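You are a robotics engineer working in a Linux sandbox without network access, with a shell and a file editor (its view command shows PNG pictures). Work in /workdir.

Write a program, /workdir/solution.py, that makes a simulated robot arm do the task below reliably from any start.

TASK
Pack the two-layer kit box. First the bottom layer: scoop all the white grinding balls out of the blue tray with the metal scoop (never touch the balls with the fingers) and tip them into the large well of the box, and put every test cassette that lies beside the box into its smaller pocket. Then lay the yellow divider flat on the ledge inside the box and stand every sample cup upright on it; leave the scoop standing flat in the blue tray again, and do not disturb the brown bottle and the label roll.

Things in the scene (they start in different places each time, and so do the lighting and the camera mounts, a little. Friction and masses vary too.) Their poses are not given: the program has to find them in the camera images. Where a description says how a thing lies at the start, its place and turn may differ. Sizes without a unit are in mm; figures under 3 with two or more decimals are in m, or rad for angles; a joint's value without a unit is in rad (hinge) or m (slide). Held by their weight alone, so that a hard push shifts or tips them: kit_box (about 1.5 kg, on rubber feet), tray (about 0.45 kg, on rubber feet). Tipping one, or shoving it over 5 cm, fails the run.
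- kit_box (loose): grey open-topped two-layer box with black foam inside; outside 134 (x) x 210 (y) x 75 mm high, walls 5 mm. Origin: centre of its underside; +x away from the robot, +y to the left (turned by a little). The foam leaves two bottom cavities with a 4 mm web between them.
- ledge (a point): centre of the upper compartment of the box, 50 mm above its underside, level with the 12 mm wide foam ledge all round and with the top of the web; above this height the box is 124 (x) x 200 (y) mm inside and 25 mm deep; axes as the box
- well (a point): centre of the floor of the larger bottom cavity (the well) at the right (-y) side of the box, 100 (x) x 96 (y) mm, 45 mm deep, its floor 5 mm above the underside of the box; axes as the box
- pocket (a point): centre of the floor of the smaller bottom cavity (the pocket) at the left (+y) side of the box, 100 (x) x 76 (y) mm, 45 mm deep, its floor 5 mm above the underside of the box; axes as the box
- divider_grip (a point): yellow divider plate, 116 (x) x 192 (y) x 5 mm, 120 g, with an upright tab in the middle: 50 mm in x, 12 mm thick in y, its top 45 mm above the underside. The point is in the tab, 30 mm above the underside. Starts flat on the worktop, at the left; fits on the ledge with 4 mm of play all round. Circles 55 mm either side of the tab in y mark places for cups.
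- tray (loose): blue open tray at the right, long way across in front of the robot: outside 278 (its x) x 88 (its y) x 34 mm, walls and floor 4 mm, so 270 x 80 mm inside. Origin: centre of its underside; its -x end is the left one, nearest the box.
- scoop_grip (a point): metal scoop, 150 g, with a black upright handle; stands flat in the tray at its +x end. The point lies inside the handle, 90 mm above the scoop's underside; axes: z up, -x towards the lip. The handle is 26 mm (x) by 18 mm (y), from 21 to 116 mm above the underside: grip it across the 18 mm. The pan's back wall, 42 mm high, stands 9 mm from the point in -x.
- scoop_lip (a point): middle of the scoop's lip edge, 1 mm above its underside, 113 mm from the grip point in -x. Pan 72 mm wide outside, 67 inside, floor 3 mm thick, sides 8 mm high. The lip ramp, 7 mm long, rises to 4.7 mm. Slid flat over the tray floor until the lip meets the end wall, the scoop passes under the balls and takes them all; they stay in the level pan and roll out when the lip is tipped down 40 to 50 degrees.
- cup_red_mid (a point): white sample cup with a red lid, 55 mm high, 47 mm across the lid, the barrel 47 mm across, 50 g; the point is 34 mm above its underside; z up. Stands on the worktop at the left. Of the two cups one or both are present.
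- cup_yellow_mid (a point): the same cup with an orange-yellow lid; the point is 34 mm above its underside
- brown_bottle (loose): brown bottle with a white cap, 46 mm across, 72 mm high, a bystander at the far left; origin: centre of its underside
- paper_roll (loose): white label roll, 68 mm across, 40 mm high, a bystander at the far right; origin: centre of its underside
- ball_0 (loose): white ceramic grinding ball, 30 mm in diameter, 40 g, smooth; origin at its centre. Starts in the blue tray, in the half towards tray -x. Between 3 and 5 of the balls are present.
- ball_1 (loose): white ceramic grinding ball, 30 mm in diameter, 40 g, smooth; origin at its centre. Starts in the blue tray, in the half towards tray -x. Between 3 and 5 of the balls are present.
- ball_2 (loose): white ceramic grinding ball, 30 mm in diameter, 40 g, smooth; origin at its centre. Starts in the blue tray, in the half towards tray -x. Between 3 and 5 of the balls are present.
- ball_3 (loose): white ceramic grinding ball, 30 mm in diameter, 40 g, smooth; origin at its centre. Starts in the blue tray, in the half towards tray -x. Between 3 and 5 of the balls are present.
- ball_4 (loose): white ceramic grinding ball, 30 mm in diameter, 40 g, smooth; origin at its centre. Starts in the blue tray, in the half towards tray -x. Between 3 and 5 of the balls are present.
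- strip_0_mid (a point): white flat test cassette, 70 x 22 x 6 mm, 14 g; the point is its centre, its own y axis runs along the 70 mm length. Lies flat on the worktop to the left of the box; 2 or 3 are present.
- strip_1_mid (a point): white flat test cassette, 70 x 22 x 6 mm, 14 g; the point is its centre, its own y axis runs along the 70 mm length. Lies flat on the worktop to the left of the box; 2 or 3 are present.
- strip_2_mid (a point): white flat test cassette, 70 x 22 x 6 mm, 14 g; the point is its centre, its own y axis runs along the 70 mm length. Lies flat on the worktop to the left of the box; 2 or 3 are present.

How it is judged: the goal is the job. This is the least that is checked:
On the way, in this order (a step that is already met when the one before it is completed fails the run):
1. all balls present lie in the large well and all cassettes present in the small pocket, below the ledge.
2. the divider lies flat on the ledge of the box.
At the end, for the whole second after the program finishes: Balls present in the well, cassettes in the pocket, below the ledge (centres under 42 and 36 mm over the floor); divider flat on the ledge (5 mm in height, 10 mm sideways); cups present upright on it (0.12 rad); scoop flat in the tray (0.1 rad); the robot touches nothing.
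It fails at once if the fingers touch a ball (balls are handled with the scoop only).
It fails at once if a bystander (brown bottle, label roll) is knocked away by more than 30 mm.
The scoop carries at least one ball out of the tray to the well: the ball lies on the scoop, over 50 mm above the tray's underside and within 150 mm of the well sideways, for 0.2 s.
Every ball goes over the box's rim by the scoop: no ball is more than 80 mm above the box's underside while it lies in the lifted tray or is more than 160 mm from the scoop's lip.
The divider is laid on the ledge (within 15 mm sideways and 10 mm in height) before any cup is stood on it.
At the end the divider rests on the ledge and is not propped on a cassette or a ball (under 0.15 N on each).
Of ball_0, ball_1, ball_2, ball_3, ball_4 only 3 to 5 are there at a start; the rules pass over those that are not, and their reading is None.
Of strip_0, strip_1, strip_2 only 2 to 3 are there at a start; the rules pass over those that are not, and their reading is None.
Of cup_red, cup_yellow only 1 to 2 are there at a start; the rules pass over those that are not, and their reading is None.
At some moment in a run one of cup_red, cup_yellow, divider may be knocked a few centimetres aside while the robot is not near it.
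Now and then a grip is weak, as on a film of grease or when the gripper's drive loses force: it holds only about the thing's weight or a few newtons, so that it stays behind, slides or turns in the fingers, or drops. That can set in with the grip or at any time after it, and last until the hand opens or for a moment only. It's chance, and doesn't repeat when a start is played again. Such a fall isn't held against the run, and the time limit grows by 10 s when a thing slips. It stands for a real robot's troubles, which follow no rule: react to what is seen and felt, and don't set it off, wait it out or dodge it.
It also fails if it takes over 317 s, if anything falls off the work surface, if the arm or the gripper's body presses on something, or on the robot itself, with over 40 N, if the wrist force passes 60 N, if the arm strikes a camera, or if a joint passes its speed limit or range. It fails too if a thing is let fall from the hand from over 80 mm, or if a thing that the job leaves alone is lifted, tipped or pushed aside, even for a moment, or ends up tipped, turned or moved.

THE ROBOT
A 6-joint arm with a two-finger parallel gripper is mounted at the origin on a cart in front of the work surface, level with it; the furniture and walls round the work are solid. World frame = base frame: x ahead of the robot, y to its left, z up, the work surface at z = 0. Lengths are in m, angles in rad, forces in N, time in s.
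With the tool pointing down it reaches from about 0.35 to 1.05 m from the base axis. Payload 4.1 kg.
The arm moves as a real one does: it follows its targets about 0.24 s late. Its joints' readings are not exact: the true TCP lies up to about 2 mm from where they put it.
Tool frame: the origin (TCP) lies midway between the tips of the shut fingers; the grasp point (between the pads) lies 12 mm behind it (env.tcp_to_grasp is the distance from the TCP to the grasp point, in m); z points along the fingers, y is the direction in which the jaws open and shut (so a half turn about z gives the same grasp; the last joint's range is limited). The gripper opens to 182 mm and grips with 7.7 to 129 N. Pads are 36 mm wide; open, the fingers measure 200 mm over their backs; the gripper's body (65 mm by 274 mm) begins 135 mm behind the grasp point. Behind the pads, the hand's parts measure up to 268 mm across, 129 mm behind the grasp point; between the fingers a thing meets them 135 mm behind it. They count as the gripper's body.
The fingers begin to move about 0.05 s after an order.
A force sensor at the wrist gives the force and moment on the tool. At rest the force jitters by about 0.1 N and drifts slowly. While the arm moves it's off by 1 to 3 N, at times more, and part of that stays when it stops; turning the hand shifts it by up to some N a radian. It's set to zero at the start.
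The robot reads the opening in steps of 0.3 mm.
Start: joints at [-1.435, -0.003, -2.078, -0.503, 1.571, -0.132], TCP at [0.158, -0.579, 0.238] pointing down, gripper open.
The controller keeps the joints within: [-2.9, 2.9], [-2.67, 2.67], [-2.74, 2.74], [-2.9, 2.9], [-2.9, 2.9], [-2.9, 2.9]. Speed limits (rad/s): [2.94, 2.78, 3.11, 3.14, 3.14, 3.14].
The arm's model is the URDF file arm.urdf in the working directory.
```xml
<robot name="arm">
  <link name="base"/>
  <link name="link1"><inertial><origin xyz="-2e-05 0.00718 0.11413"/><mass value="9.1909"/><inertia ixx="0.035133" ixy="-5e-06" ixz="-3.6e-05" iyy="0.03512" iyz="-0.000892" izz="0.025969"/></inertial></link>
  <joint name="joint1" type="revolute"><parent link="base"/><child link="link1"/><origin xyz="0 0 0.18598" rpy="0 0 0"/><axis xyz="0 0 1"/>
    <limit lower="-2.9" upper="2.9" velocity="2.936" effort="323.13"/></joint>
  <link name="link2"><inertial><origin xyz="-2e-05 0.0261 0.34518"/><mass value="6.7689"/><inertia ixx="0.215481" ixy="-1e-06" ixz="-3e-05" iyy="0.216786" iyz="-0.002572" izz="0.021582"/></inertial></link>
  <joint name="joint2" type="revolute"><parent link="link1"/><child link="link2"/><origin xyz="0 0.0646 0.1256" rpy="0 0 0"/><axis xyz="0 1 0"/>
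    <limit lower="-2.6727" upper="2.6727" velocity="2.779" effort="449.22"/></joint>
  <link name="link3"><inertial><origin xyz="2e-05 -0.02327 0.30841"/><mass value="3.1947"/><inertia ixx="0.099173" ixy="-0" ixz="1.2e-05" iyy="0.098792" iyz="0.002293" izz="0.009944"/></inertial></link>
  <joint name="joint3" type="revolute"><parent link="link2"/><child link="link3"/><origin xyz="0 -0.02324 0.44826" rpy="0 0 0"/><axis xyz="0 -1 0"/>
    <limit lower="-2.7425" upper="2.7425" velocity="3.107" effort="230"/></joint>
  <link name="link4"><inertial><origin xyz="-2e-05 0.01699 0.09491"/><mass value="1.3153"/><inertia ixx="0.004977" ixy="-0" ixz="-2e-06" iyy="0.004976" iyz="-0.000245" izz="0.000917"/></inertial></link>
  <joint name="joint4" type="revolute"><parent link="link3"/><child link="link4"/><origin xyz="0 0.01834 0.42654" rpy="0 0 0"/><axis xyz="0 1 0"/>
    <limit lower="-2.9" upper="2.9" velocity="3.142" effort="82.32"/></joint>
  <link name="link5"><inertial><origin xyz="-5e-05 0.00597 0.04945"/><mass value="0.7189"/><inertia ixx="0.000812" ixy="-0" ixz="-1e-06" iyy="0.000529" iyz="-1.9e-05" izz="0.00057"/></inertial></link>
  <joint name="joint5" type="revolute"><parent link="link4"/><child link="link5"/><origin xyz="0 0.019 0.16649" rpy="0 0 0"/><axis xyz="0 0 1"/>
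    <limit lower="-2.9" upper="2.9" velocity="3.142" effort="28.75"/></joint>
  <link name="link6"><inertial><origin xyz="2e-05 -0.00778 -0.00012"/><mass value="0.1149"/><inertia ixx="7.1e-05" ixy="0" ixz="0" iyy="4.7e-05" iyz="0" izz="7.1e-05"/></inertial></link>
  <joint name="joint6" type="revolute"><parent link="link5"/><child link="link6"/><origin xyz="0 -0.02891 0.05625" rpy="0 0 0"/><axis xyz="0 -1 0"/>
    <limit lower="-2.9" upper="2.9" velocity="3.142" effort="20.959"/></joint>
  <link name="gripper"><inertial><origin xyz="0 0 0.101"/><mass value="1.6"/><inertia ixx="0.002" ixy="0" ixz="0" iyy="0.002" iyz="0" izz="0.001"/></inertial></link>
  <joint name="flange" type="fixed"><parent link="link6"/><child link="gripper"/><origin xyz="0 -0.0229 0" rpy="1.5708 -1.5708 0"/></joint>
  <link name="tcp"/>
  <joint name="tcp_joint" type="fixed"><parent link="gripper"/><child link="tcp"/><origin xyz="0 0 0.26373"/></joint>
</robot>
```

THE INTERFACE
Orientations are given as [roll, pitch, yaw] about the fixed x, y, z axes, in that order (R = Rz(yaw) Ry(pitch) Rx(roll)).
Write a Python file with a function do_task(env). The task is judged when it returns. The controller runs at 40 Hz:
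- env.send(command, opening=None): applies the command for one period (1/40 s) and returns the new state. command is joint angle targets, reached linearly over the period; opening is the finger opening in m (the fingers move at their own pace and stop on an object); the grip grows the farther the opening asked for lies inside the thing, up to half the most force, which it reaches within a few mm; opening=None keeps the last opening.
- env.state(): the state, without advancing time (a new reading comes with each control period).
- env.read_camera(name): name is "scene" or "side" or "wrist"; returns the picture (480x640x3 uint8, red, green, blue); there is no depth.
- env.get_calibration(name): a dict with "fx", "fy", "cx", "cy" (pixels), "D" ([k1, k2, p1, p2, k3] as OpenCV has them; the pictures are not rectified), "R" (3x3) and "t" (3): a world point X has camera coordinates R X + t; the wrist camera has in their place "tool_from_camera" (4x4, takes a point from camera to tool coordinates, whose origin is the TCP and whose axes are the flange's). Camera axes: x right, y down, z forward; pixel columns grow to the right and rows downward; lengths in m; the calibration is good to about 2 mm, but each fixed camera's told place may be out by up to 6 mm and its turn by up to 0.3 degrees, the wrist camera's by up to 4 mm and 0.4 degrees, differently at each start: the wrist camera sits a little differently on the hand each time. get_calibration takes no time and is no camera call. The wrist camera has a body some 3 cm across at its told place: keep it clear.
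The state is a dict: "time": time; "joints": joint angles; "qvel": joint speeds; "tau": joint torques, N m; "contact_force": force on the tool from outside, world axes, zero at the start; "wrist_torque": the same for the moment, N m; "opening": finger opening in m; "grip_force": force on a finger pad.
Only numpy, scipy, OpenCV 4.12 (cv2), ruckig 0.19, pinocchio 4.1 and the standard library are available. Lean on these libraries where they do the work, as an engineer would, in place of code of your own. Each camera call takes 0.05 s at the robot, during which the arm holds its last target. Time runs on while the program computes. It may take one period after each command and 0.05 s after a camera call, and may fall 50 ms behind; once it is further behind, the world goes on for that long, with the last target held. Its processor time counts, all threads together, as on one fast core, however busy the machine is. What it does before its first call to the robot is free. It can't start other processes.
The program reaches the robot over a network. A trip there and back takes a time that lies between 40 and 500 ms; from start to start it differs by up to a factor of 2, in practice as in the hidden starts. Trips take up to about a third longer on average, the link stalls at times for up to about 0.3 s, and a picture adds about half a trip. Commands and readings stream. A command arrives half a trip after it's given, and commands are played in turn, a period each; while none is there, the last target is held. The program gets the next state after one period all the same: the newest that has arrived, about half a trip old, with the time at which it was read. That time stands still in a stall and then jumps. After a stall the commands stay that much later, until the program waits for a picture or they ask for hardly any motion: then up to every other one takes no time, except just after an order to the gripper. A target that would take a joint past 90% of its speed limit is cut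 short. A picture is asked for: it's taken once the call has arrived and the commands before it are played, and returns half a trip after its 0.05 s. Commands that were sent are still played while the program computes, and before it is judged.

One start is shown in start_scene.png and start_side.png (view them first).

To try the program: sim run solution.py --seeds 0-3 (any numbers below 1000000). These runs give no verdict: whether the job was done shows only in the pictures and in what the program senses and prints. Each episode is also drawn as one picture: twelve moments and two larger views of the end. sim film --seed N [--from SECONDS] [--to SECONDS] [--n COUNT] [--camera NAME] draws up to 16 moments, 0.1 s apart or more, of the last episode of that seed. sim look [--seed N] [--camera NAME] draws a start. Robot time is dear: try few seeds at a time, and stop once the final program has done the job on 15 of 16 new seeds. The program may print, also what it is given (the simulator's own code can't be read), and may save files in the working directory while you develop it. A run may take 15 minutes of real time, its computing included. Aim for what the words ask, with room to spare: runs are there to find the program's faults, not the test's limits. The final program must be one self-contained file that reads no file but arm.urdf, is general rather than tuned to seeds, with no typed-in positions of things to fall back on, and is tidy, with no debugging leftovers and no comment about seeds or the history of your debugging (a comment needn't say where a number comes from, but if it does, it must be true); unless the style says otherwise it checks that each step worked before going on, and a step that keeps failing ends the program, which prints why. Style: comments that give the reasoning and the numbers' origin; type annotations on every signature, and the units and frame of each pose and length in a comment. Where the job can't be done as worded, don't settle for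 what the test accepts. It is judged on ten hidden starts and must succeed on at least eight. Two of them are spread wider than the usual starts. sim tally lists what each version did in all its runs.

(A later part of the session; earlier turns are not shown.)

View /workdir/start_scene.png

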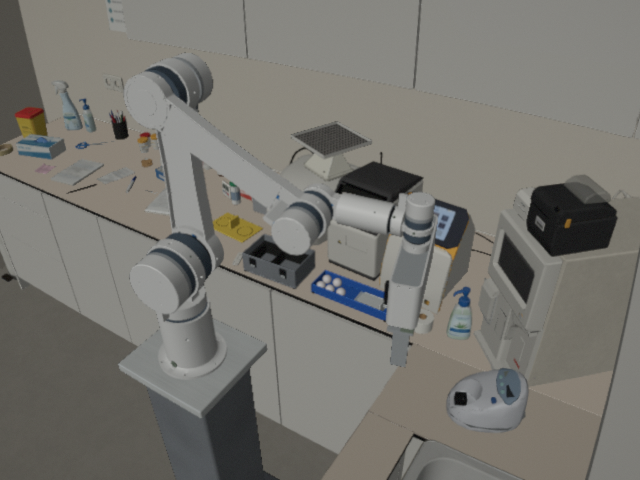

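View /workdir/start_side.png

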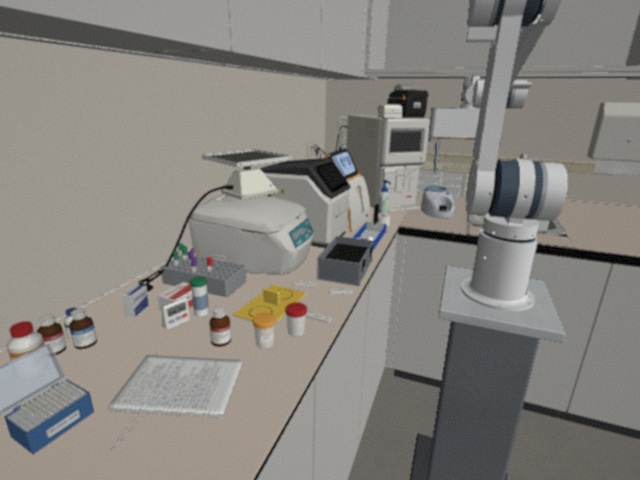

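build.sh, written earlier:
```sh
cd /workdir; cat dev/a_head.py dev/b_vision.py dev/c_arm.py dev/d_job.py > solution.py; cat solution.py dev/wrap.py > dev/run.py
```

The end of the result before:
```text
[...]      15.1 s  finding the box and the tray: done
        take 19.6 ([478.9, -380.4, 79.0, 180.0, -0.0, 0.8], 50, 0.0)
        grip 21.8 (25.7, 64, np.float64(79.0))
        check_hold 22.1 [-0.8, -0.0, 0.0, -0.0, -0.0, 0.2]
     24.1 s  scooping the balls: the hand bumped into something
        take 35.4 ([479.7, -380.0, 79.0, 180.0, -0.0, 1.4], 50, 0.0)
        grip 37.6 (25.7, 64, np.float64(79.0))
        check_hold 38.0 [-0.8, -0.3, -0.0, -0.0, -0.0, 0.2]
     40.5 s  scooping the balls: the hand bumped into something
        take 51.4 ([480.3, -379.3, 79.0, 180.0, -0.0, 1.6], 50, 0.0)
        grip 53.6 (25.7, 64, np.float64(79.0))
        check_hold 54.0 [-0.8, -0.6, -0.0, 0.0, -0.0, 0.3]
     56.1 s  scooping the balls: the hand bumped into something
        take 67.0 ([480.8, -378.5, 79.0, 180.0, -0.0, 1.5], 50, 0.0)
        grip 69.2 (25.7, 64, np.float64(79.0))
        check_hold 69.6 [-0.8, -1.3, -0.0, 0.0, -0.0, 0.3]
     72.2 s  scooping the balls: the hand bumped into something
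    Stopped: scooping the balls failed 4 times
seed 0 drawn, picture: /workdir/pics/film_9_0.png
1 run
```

```bash
cd /workdir; python dev/rec.py 303373 0 28; cp dev/z.png dev/m0.png; python dev/rec.py 303373 18 28
```

View /workdir/dev/plot.png

View /workdir/dev/m0.png

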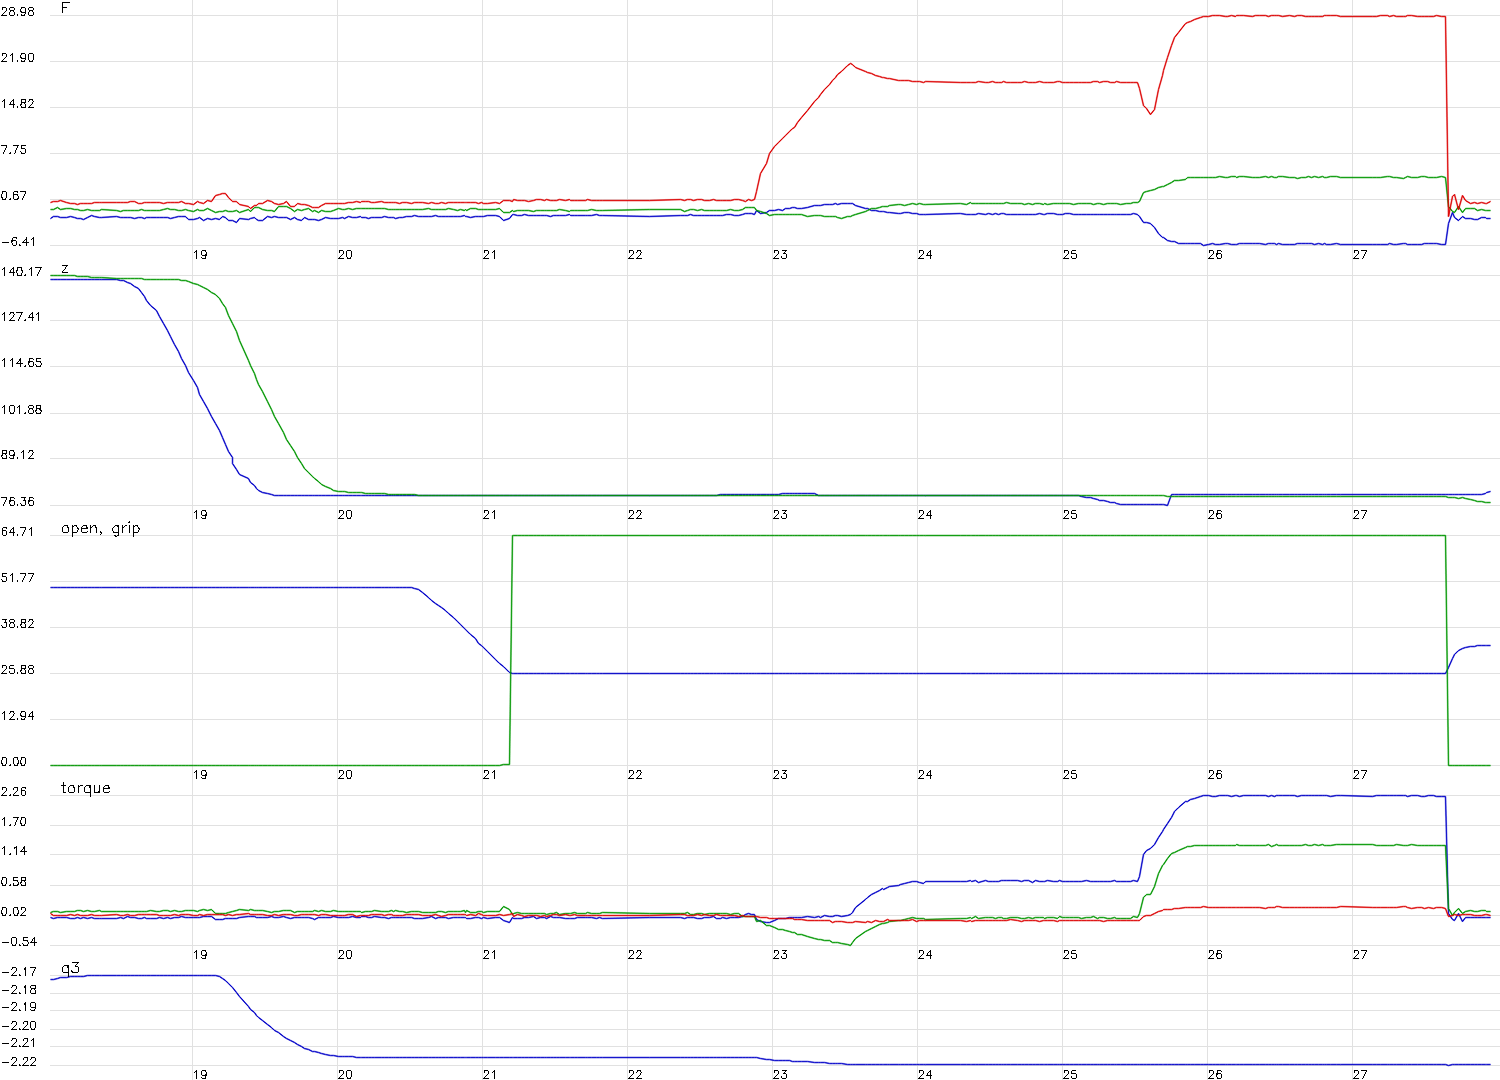

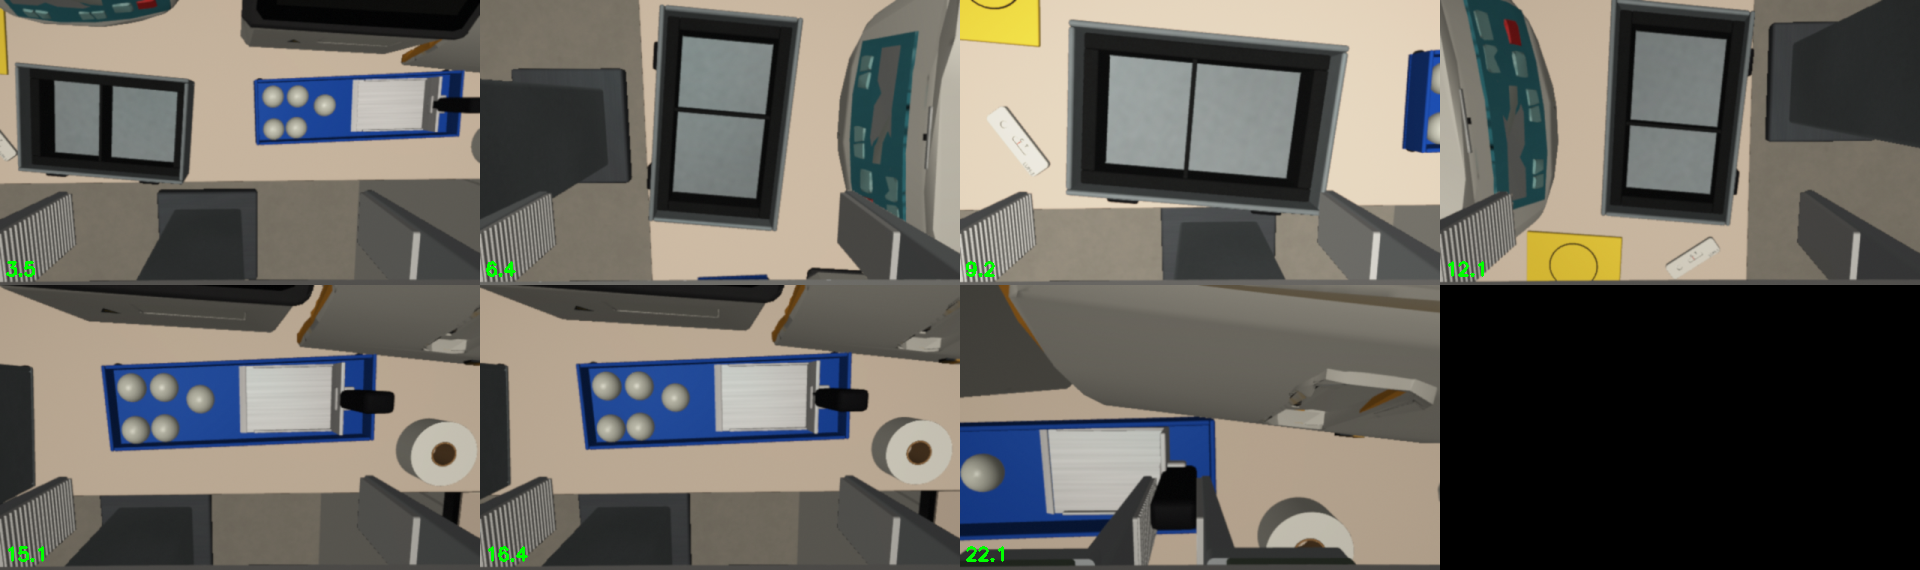

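```bash
cd /workdir; cat > dev/t.py <<'E'
from rec import *
import pinocchio as pin,lib
d=read('303373');L=[l for l in d['log'] if 19.5<=l[1]['time']<=31];t=np.array([l[1]['time'] for l in L]);g=lambda k:np.array([l[1][k] for l in L])
Q=np.array([l[0] for l in L]);Y=g('joints');q0=Q[60]
G=np.array([pin.computeGeneralizedGravity(lib.M,lib.D,y).copy() for y in Y])
cv2.imwrite('dev/plot.png',np.vstack([plot(t,(np.c_[Q[:,j]-q0[j],Y[:,j]-q0[j]]*1e3).clip(-12,12),title='j%d'%(j+1),h=220) for j in (0,1,2,3)]+[plot(t,(g('tau')-G)[:,:4],title='tau-g',h=400),plot(t,g('contact_force'),h=200)]))
E
python dev/t.py
```

View /workdir/dev/plot.png

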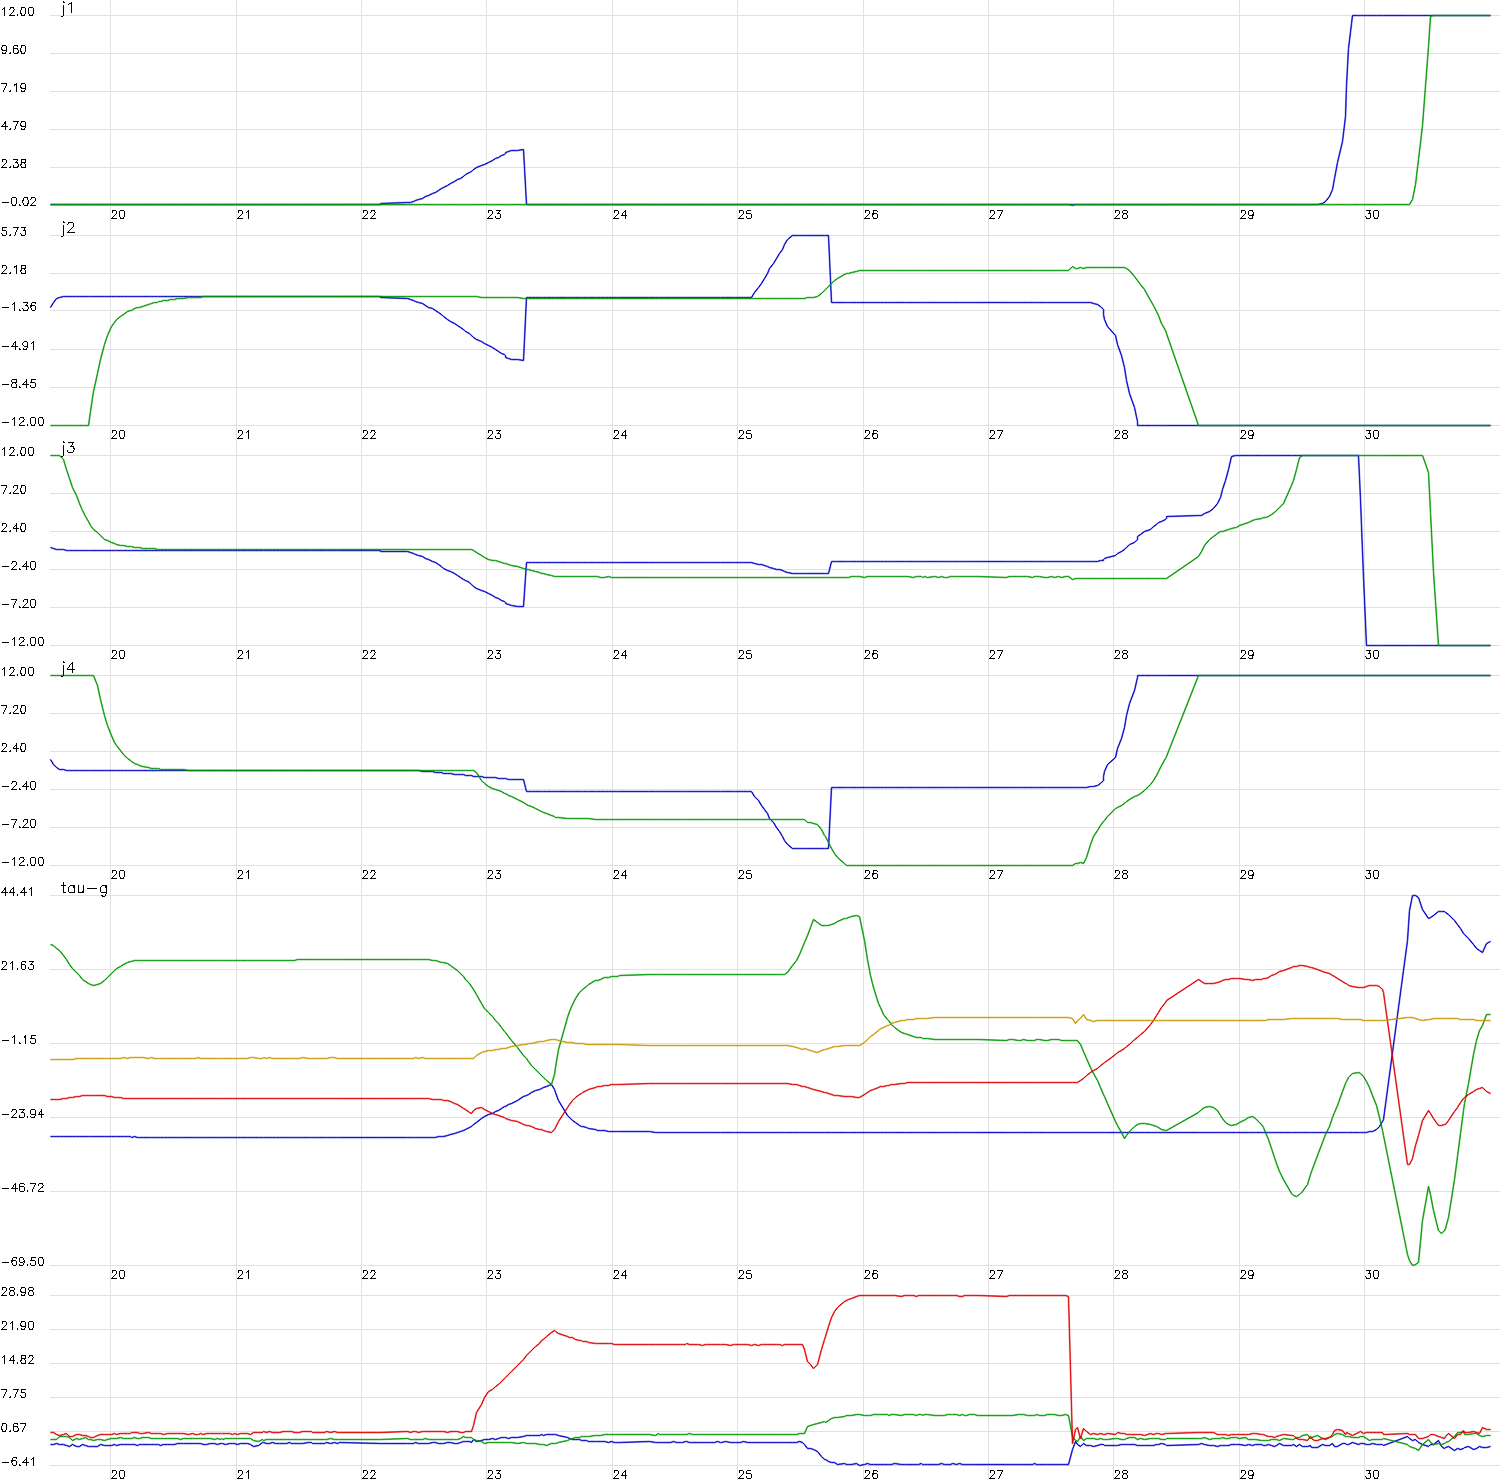

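```bash
cd /workdir; cat > dev/ed.py <<'E'
class Ed:
    def __init__(s,f): s.f='/workdir/dev/'+f;s.s=open(s.f).read()
    def r(s,a,b):
        assert s.s.count(a)==1,(s.s.count(a),a);s.s=s.s.replace(a,b);return s
    def between(s,a,b,new):
        i=s.s.index(a);j=s.s.index(b,i);s.s=s.s[:i]+new+s.s[j:];return s
    def w(s): open(s.f,'w').write(s.s)
E
python - <<'E'
import sys;sys.path.insert(0,'dev')
from ed import Ed
e=Ed('c_arm.py')
e.r('''                self.back_to(trail[max(0, len(trail) - 8)])
''','''                self.back_to(trail[max(0, len(trail) - 8)])
                self.settle()
''').r('''            self.step(between)
        self.settle()
''','''            self.step(between)
''').r('''        self.settle()
        self.open(self.state["opening"] + play)''','''        self.open(self.state["opening"] + play)''').w()
e=Ed('d_job.py')
e.between('    def fill_scoop','    def pour','''    def fill_scoop(self) -> None:
        """Slide the scoop to the end wall and lift it out with the balls."""
        wall = TRAY_WALL - TRAY_SIZE[0] / 2
        glide = TRAY_WALL + 0.0008  # barely off the floor, so that the tray is not dragged along
        start = transform(relative(self.tray, self.arm.tool @ self.hold), [LIP_X, 0, 0])[0]
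        length, to_tool = start - wall - 0.001, np.linalg.inv(self.hold)

        # Joints that reverse stick at first and would press the scoop into the floor. So it starts 5 mm up
        # and sinks over the first third of the way, where the balls only roll ahead of it.
        def slid(share: float) -> Array:
            z = glide + 0.005 * max(0.0, 1 - 3 * share)
            return self.lip_at(self.tray, start - share * length, z, 0.0) @ to_tool

        self.arm.move(raised(self.arm.tool, 0.006), SLOW / 2)
        self.arm.move(slid(0.0), SLOW / 2)
        self.arm.follow(slid, max(length, 0.05) / SLOW, 1.2)
        for _ in range(TRIES):  # pushing the balls up the ramp may shove the tray on a little
            view = self.arm.picture()
            self.tray = fit(view, TRAY, self.tray)[0]
            if transform(relative(self.tray, view.tool @ self.hold), [LIP_X, 0, 0])[0] < wall + 0.004:
                break
            self.carry(self.lip_at(self.tray, wall, glide, 0.0), SLOW / 2)
        self.carry(self.lip_at(self.tray, wall + 0.012, glide + 0.012, 0.0), SLOW)
        self.carry(self.lip_at(self.tray, wall + 0.020, CARRY_Z + LIP_RISE, HOLD_ANGLE), CAREFUL)

''')
e.r('''        lip_rise = (HEEL_X - LIP_X) * np.sin(-HOLD_ANGLE)
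''','').r("CARRY_Z + lip_rise","CARRY_Z + LIP_RISE").r('''against the back
''','''against the back
LIP_RISE = (HEEL_X - LIP_X) * np.sin(-HOLD_ANGLE)  # m, of the lip over the pan's heel when held so
''')
e.between('    def lift_cassette','    def stack_cassette','''    def lift_cassette(self, grip: Grip) -> None:
        """Grip a cassette with the fingertips 1 mm over the worktop and lift it.

        It is too thin for the arm's 2 mm error, so the fingertips feel for the worktop the first time.
        """
        arm = self.arm
        self.take(Grip(raised(grip.tool, CASSETTE_THICKNESS + 0.004), grip.opening, grip.width, grip.cost))
        if self.worktop_z is None:
            z = need(arm.touch_down(-0.005), "the fingertips did not find the worktop")
            need(z < 0.0035, "a finger came down on something")
            self.worktop_z = z
            arm.move(at_height(arm.tool, z + 0.006), SLOW)  # less than this would not overcome the joints' friction
        arm.settle()
        arm.move(at_height(arm.tool, self.worktop_z + 0.001), SLOW / 2)
        arm.grip(grip.width)
        self.hold = np.linalg.inv(hand_down(0, 0, self.worktop_z + 0.001))
        arm.rise(CARRY_Z + 0.005)

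''').r('''        self.ball_count = 0
''','''        self.worktop_z: float | None = None  # m; the arm's own reading when the fingertips touch the worktop
        self.ball_count = 0
''').w()
E
echo "_trace(Arm,'touch_down',lambda s,a,r,h:r and round(float(r)*1e3,1))" >> dev/wrap.py
sh dev/build.sh; sim run dev/run.py --seeds 0; python dev/rec.py 303373 20 999
```

View /workdir/dev/z.png

View /workdir/dev/plot.png

```text
seed 0: ran (47.68 s, 0.37 s of it while the program computed)
  peaks (forces smoothed over 0.04 s; joint_speed as a share of its limit): {'wrist_N': 43.57, 'joint_speed': 0.6}
  printed:
    tag 303373
        survey 14.9 ([461.9, 65.8, 0.0, 0.0, 0.0, -5.4], [480.4, -268.1, 0.0, 0.0, 0.0, -88.0], [-2.6, -4.2, 2.0, -0.1, 0.4, 0.4])
     14.9 s  finding the box and the tray: done
        take 19.5 ([478.9, -380.4, 79.0, 180.0, -0.0, 0.9], 50, 0.0)
        grip 21.7 (25.7, 64, np.float64(79.0))
        check_hold 22.1 [-0.8, -0.0, -0.0, 0.0, 0.0, 0.2]
        check_hold 35.3 [-0.0, 4.3, 15.0, 10.1, 0.0, 0.0]
     38.0 s  scooping the balls: the hand bumped into something
        touch_down 39.9 143.5
     44.4 s  scooping the balls: the scoop is not standing flat in the tray
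     45.8 s  scooping the balls: the scoop is not standing flat in the tray
     46.2 s  scooping the balls: the scoop is not standing flat in the tray
    Stopped: scooping the balls failed 4 times
seed 0 drawn, picture: /workdir/pics/film_10_0.png
1 run
```

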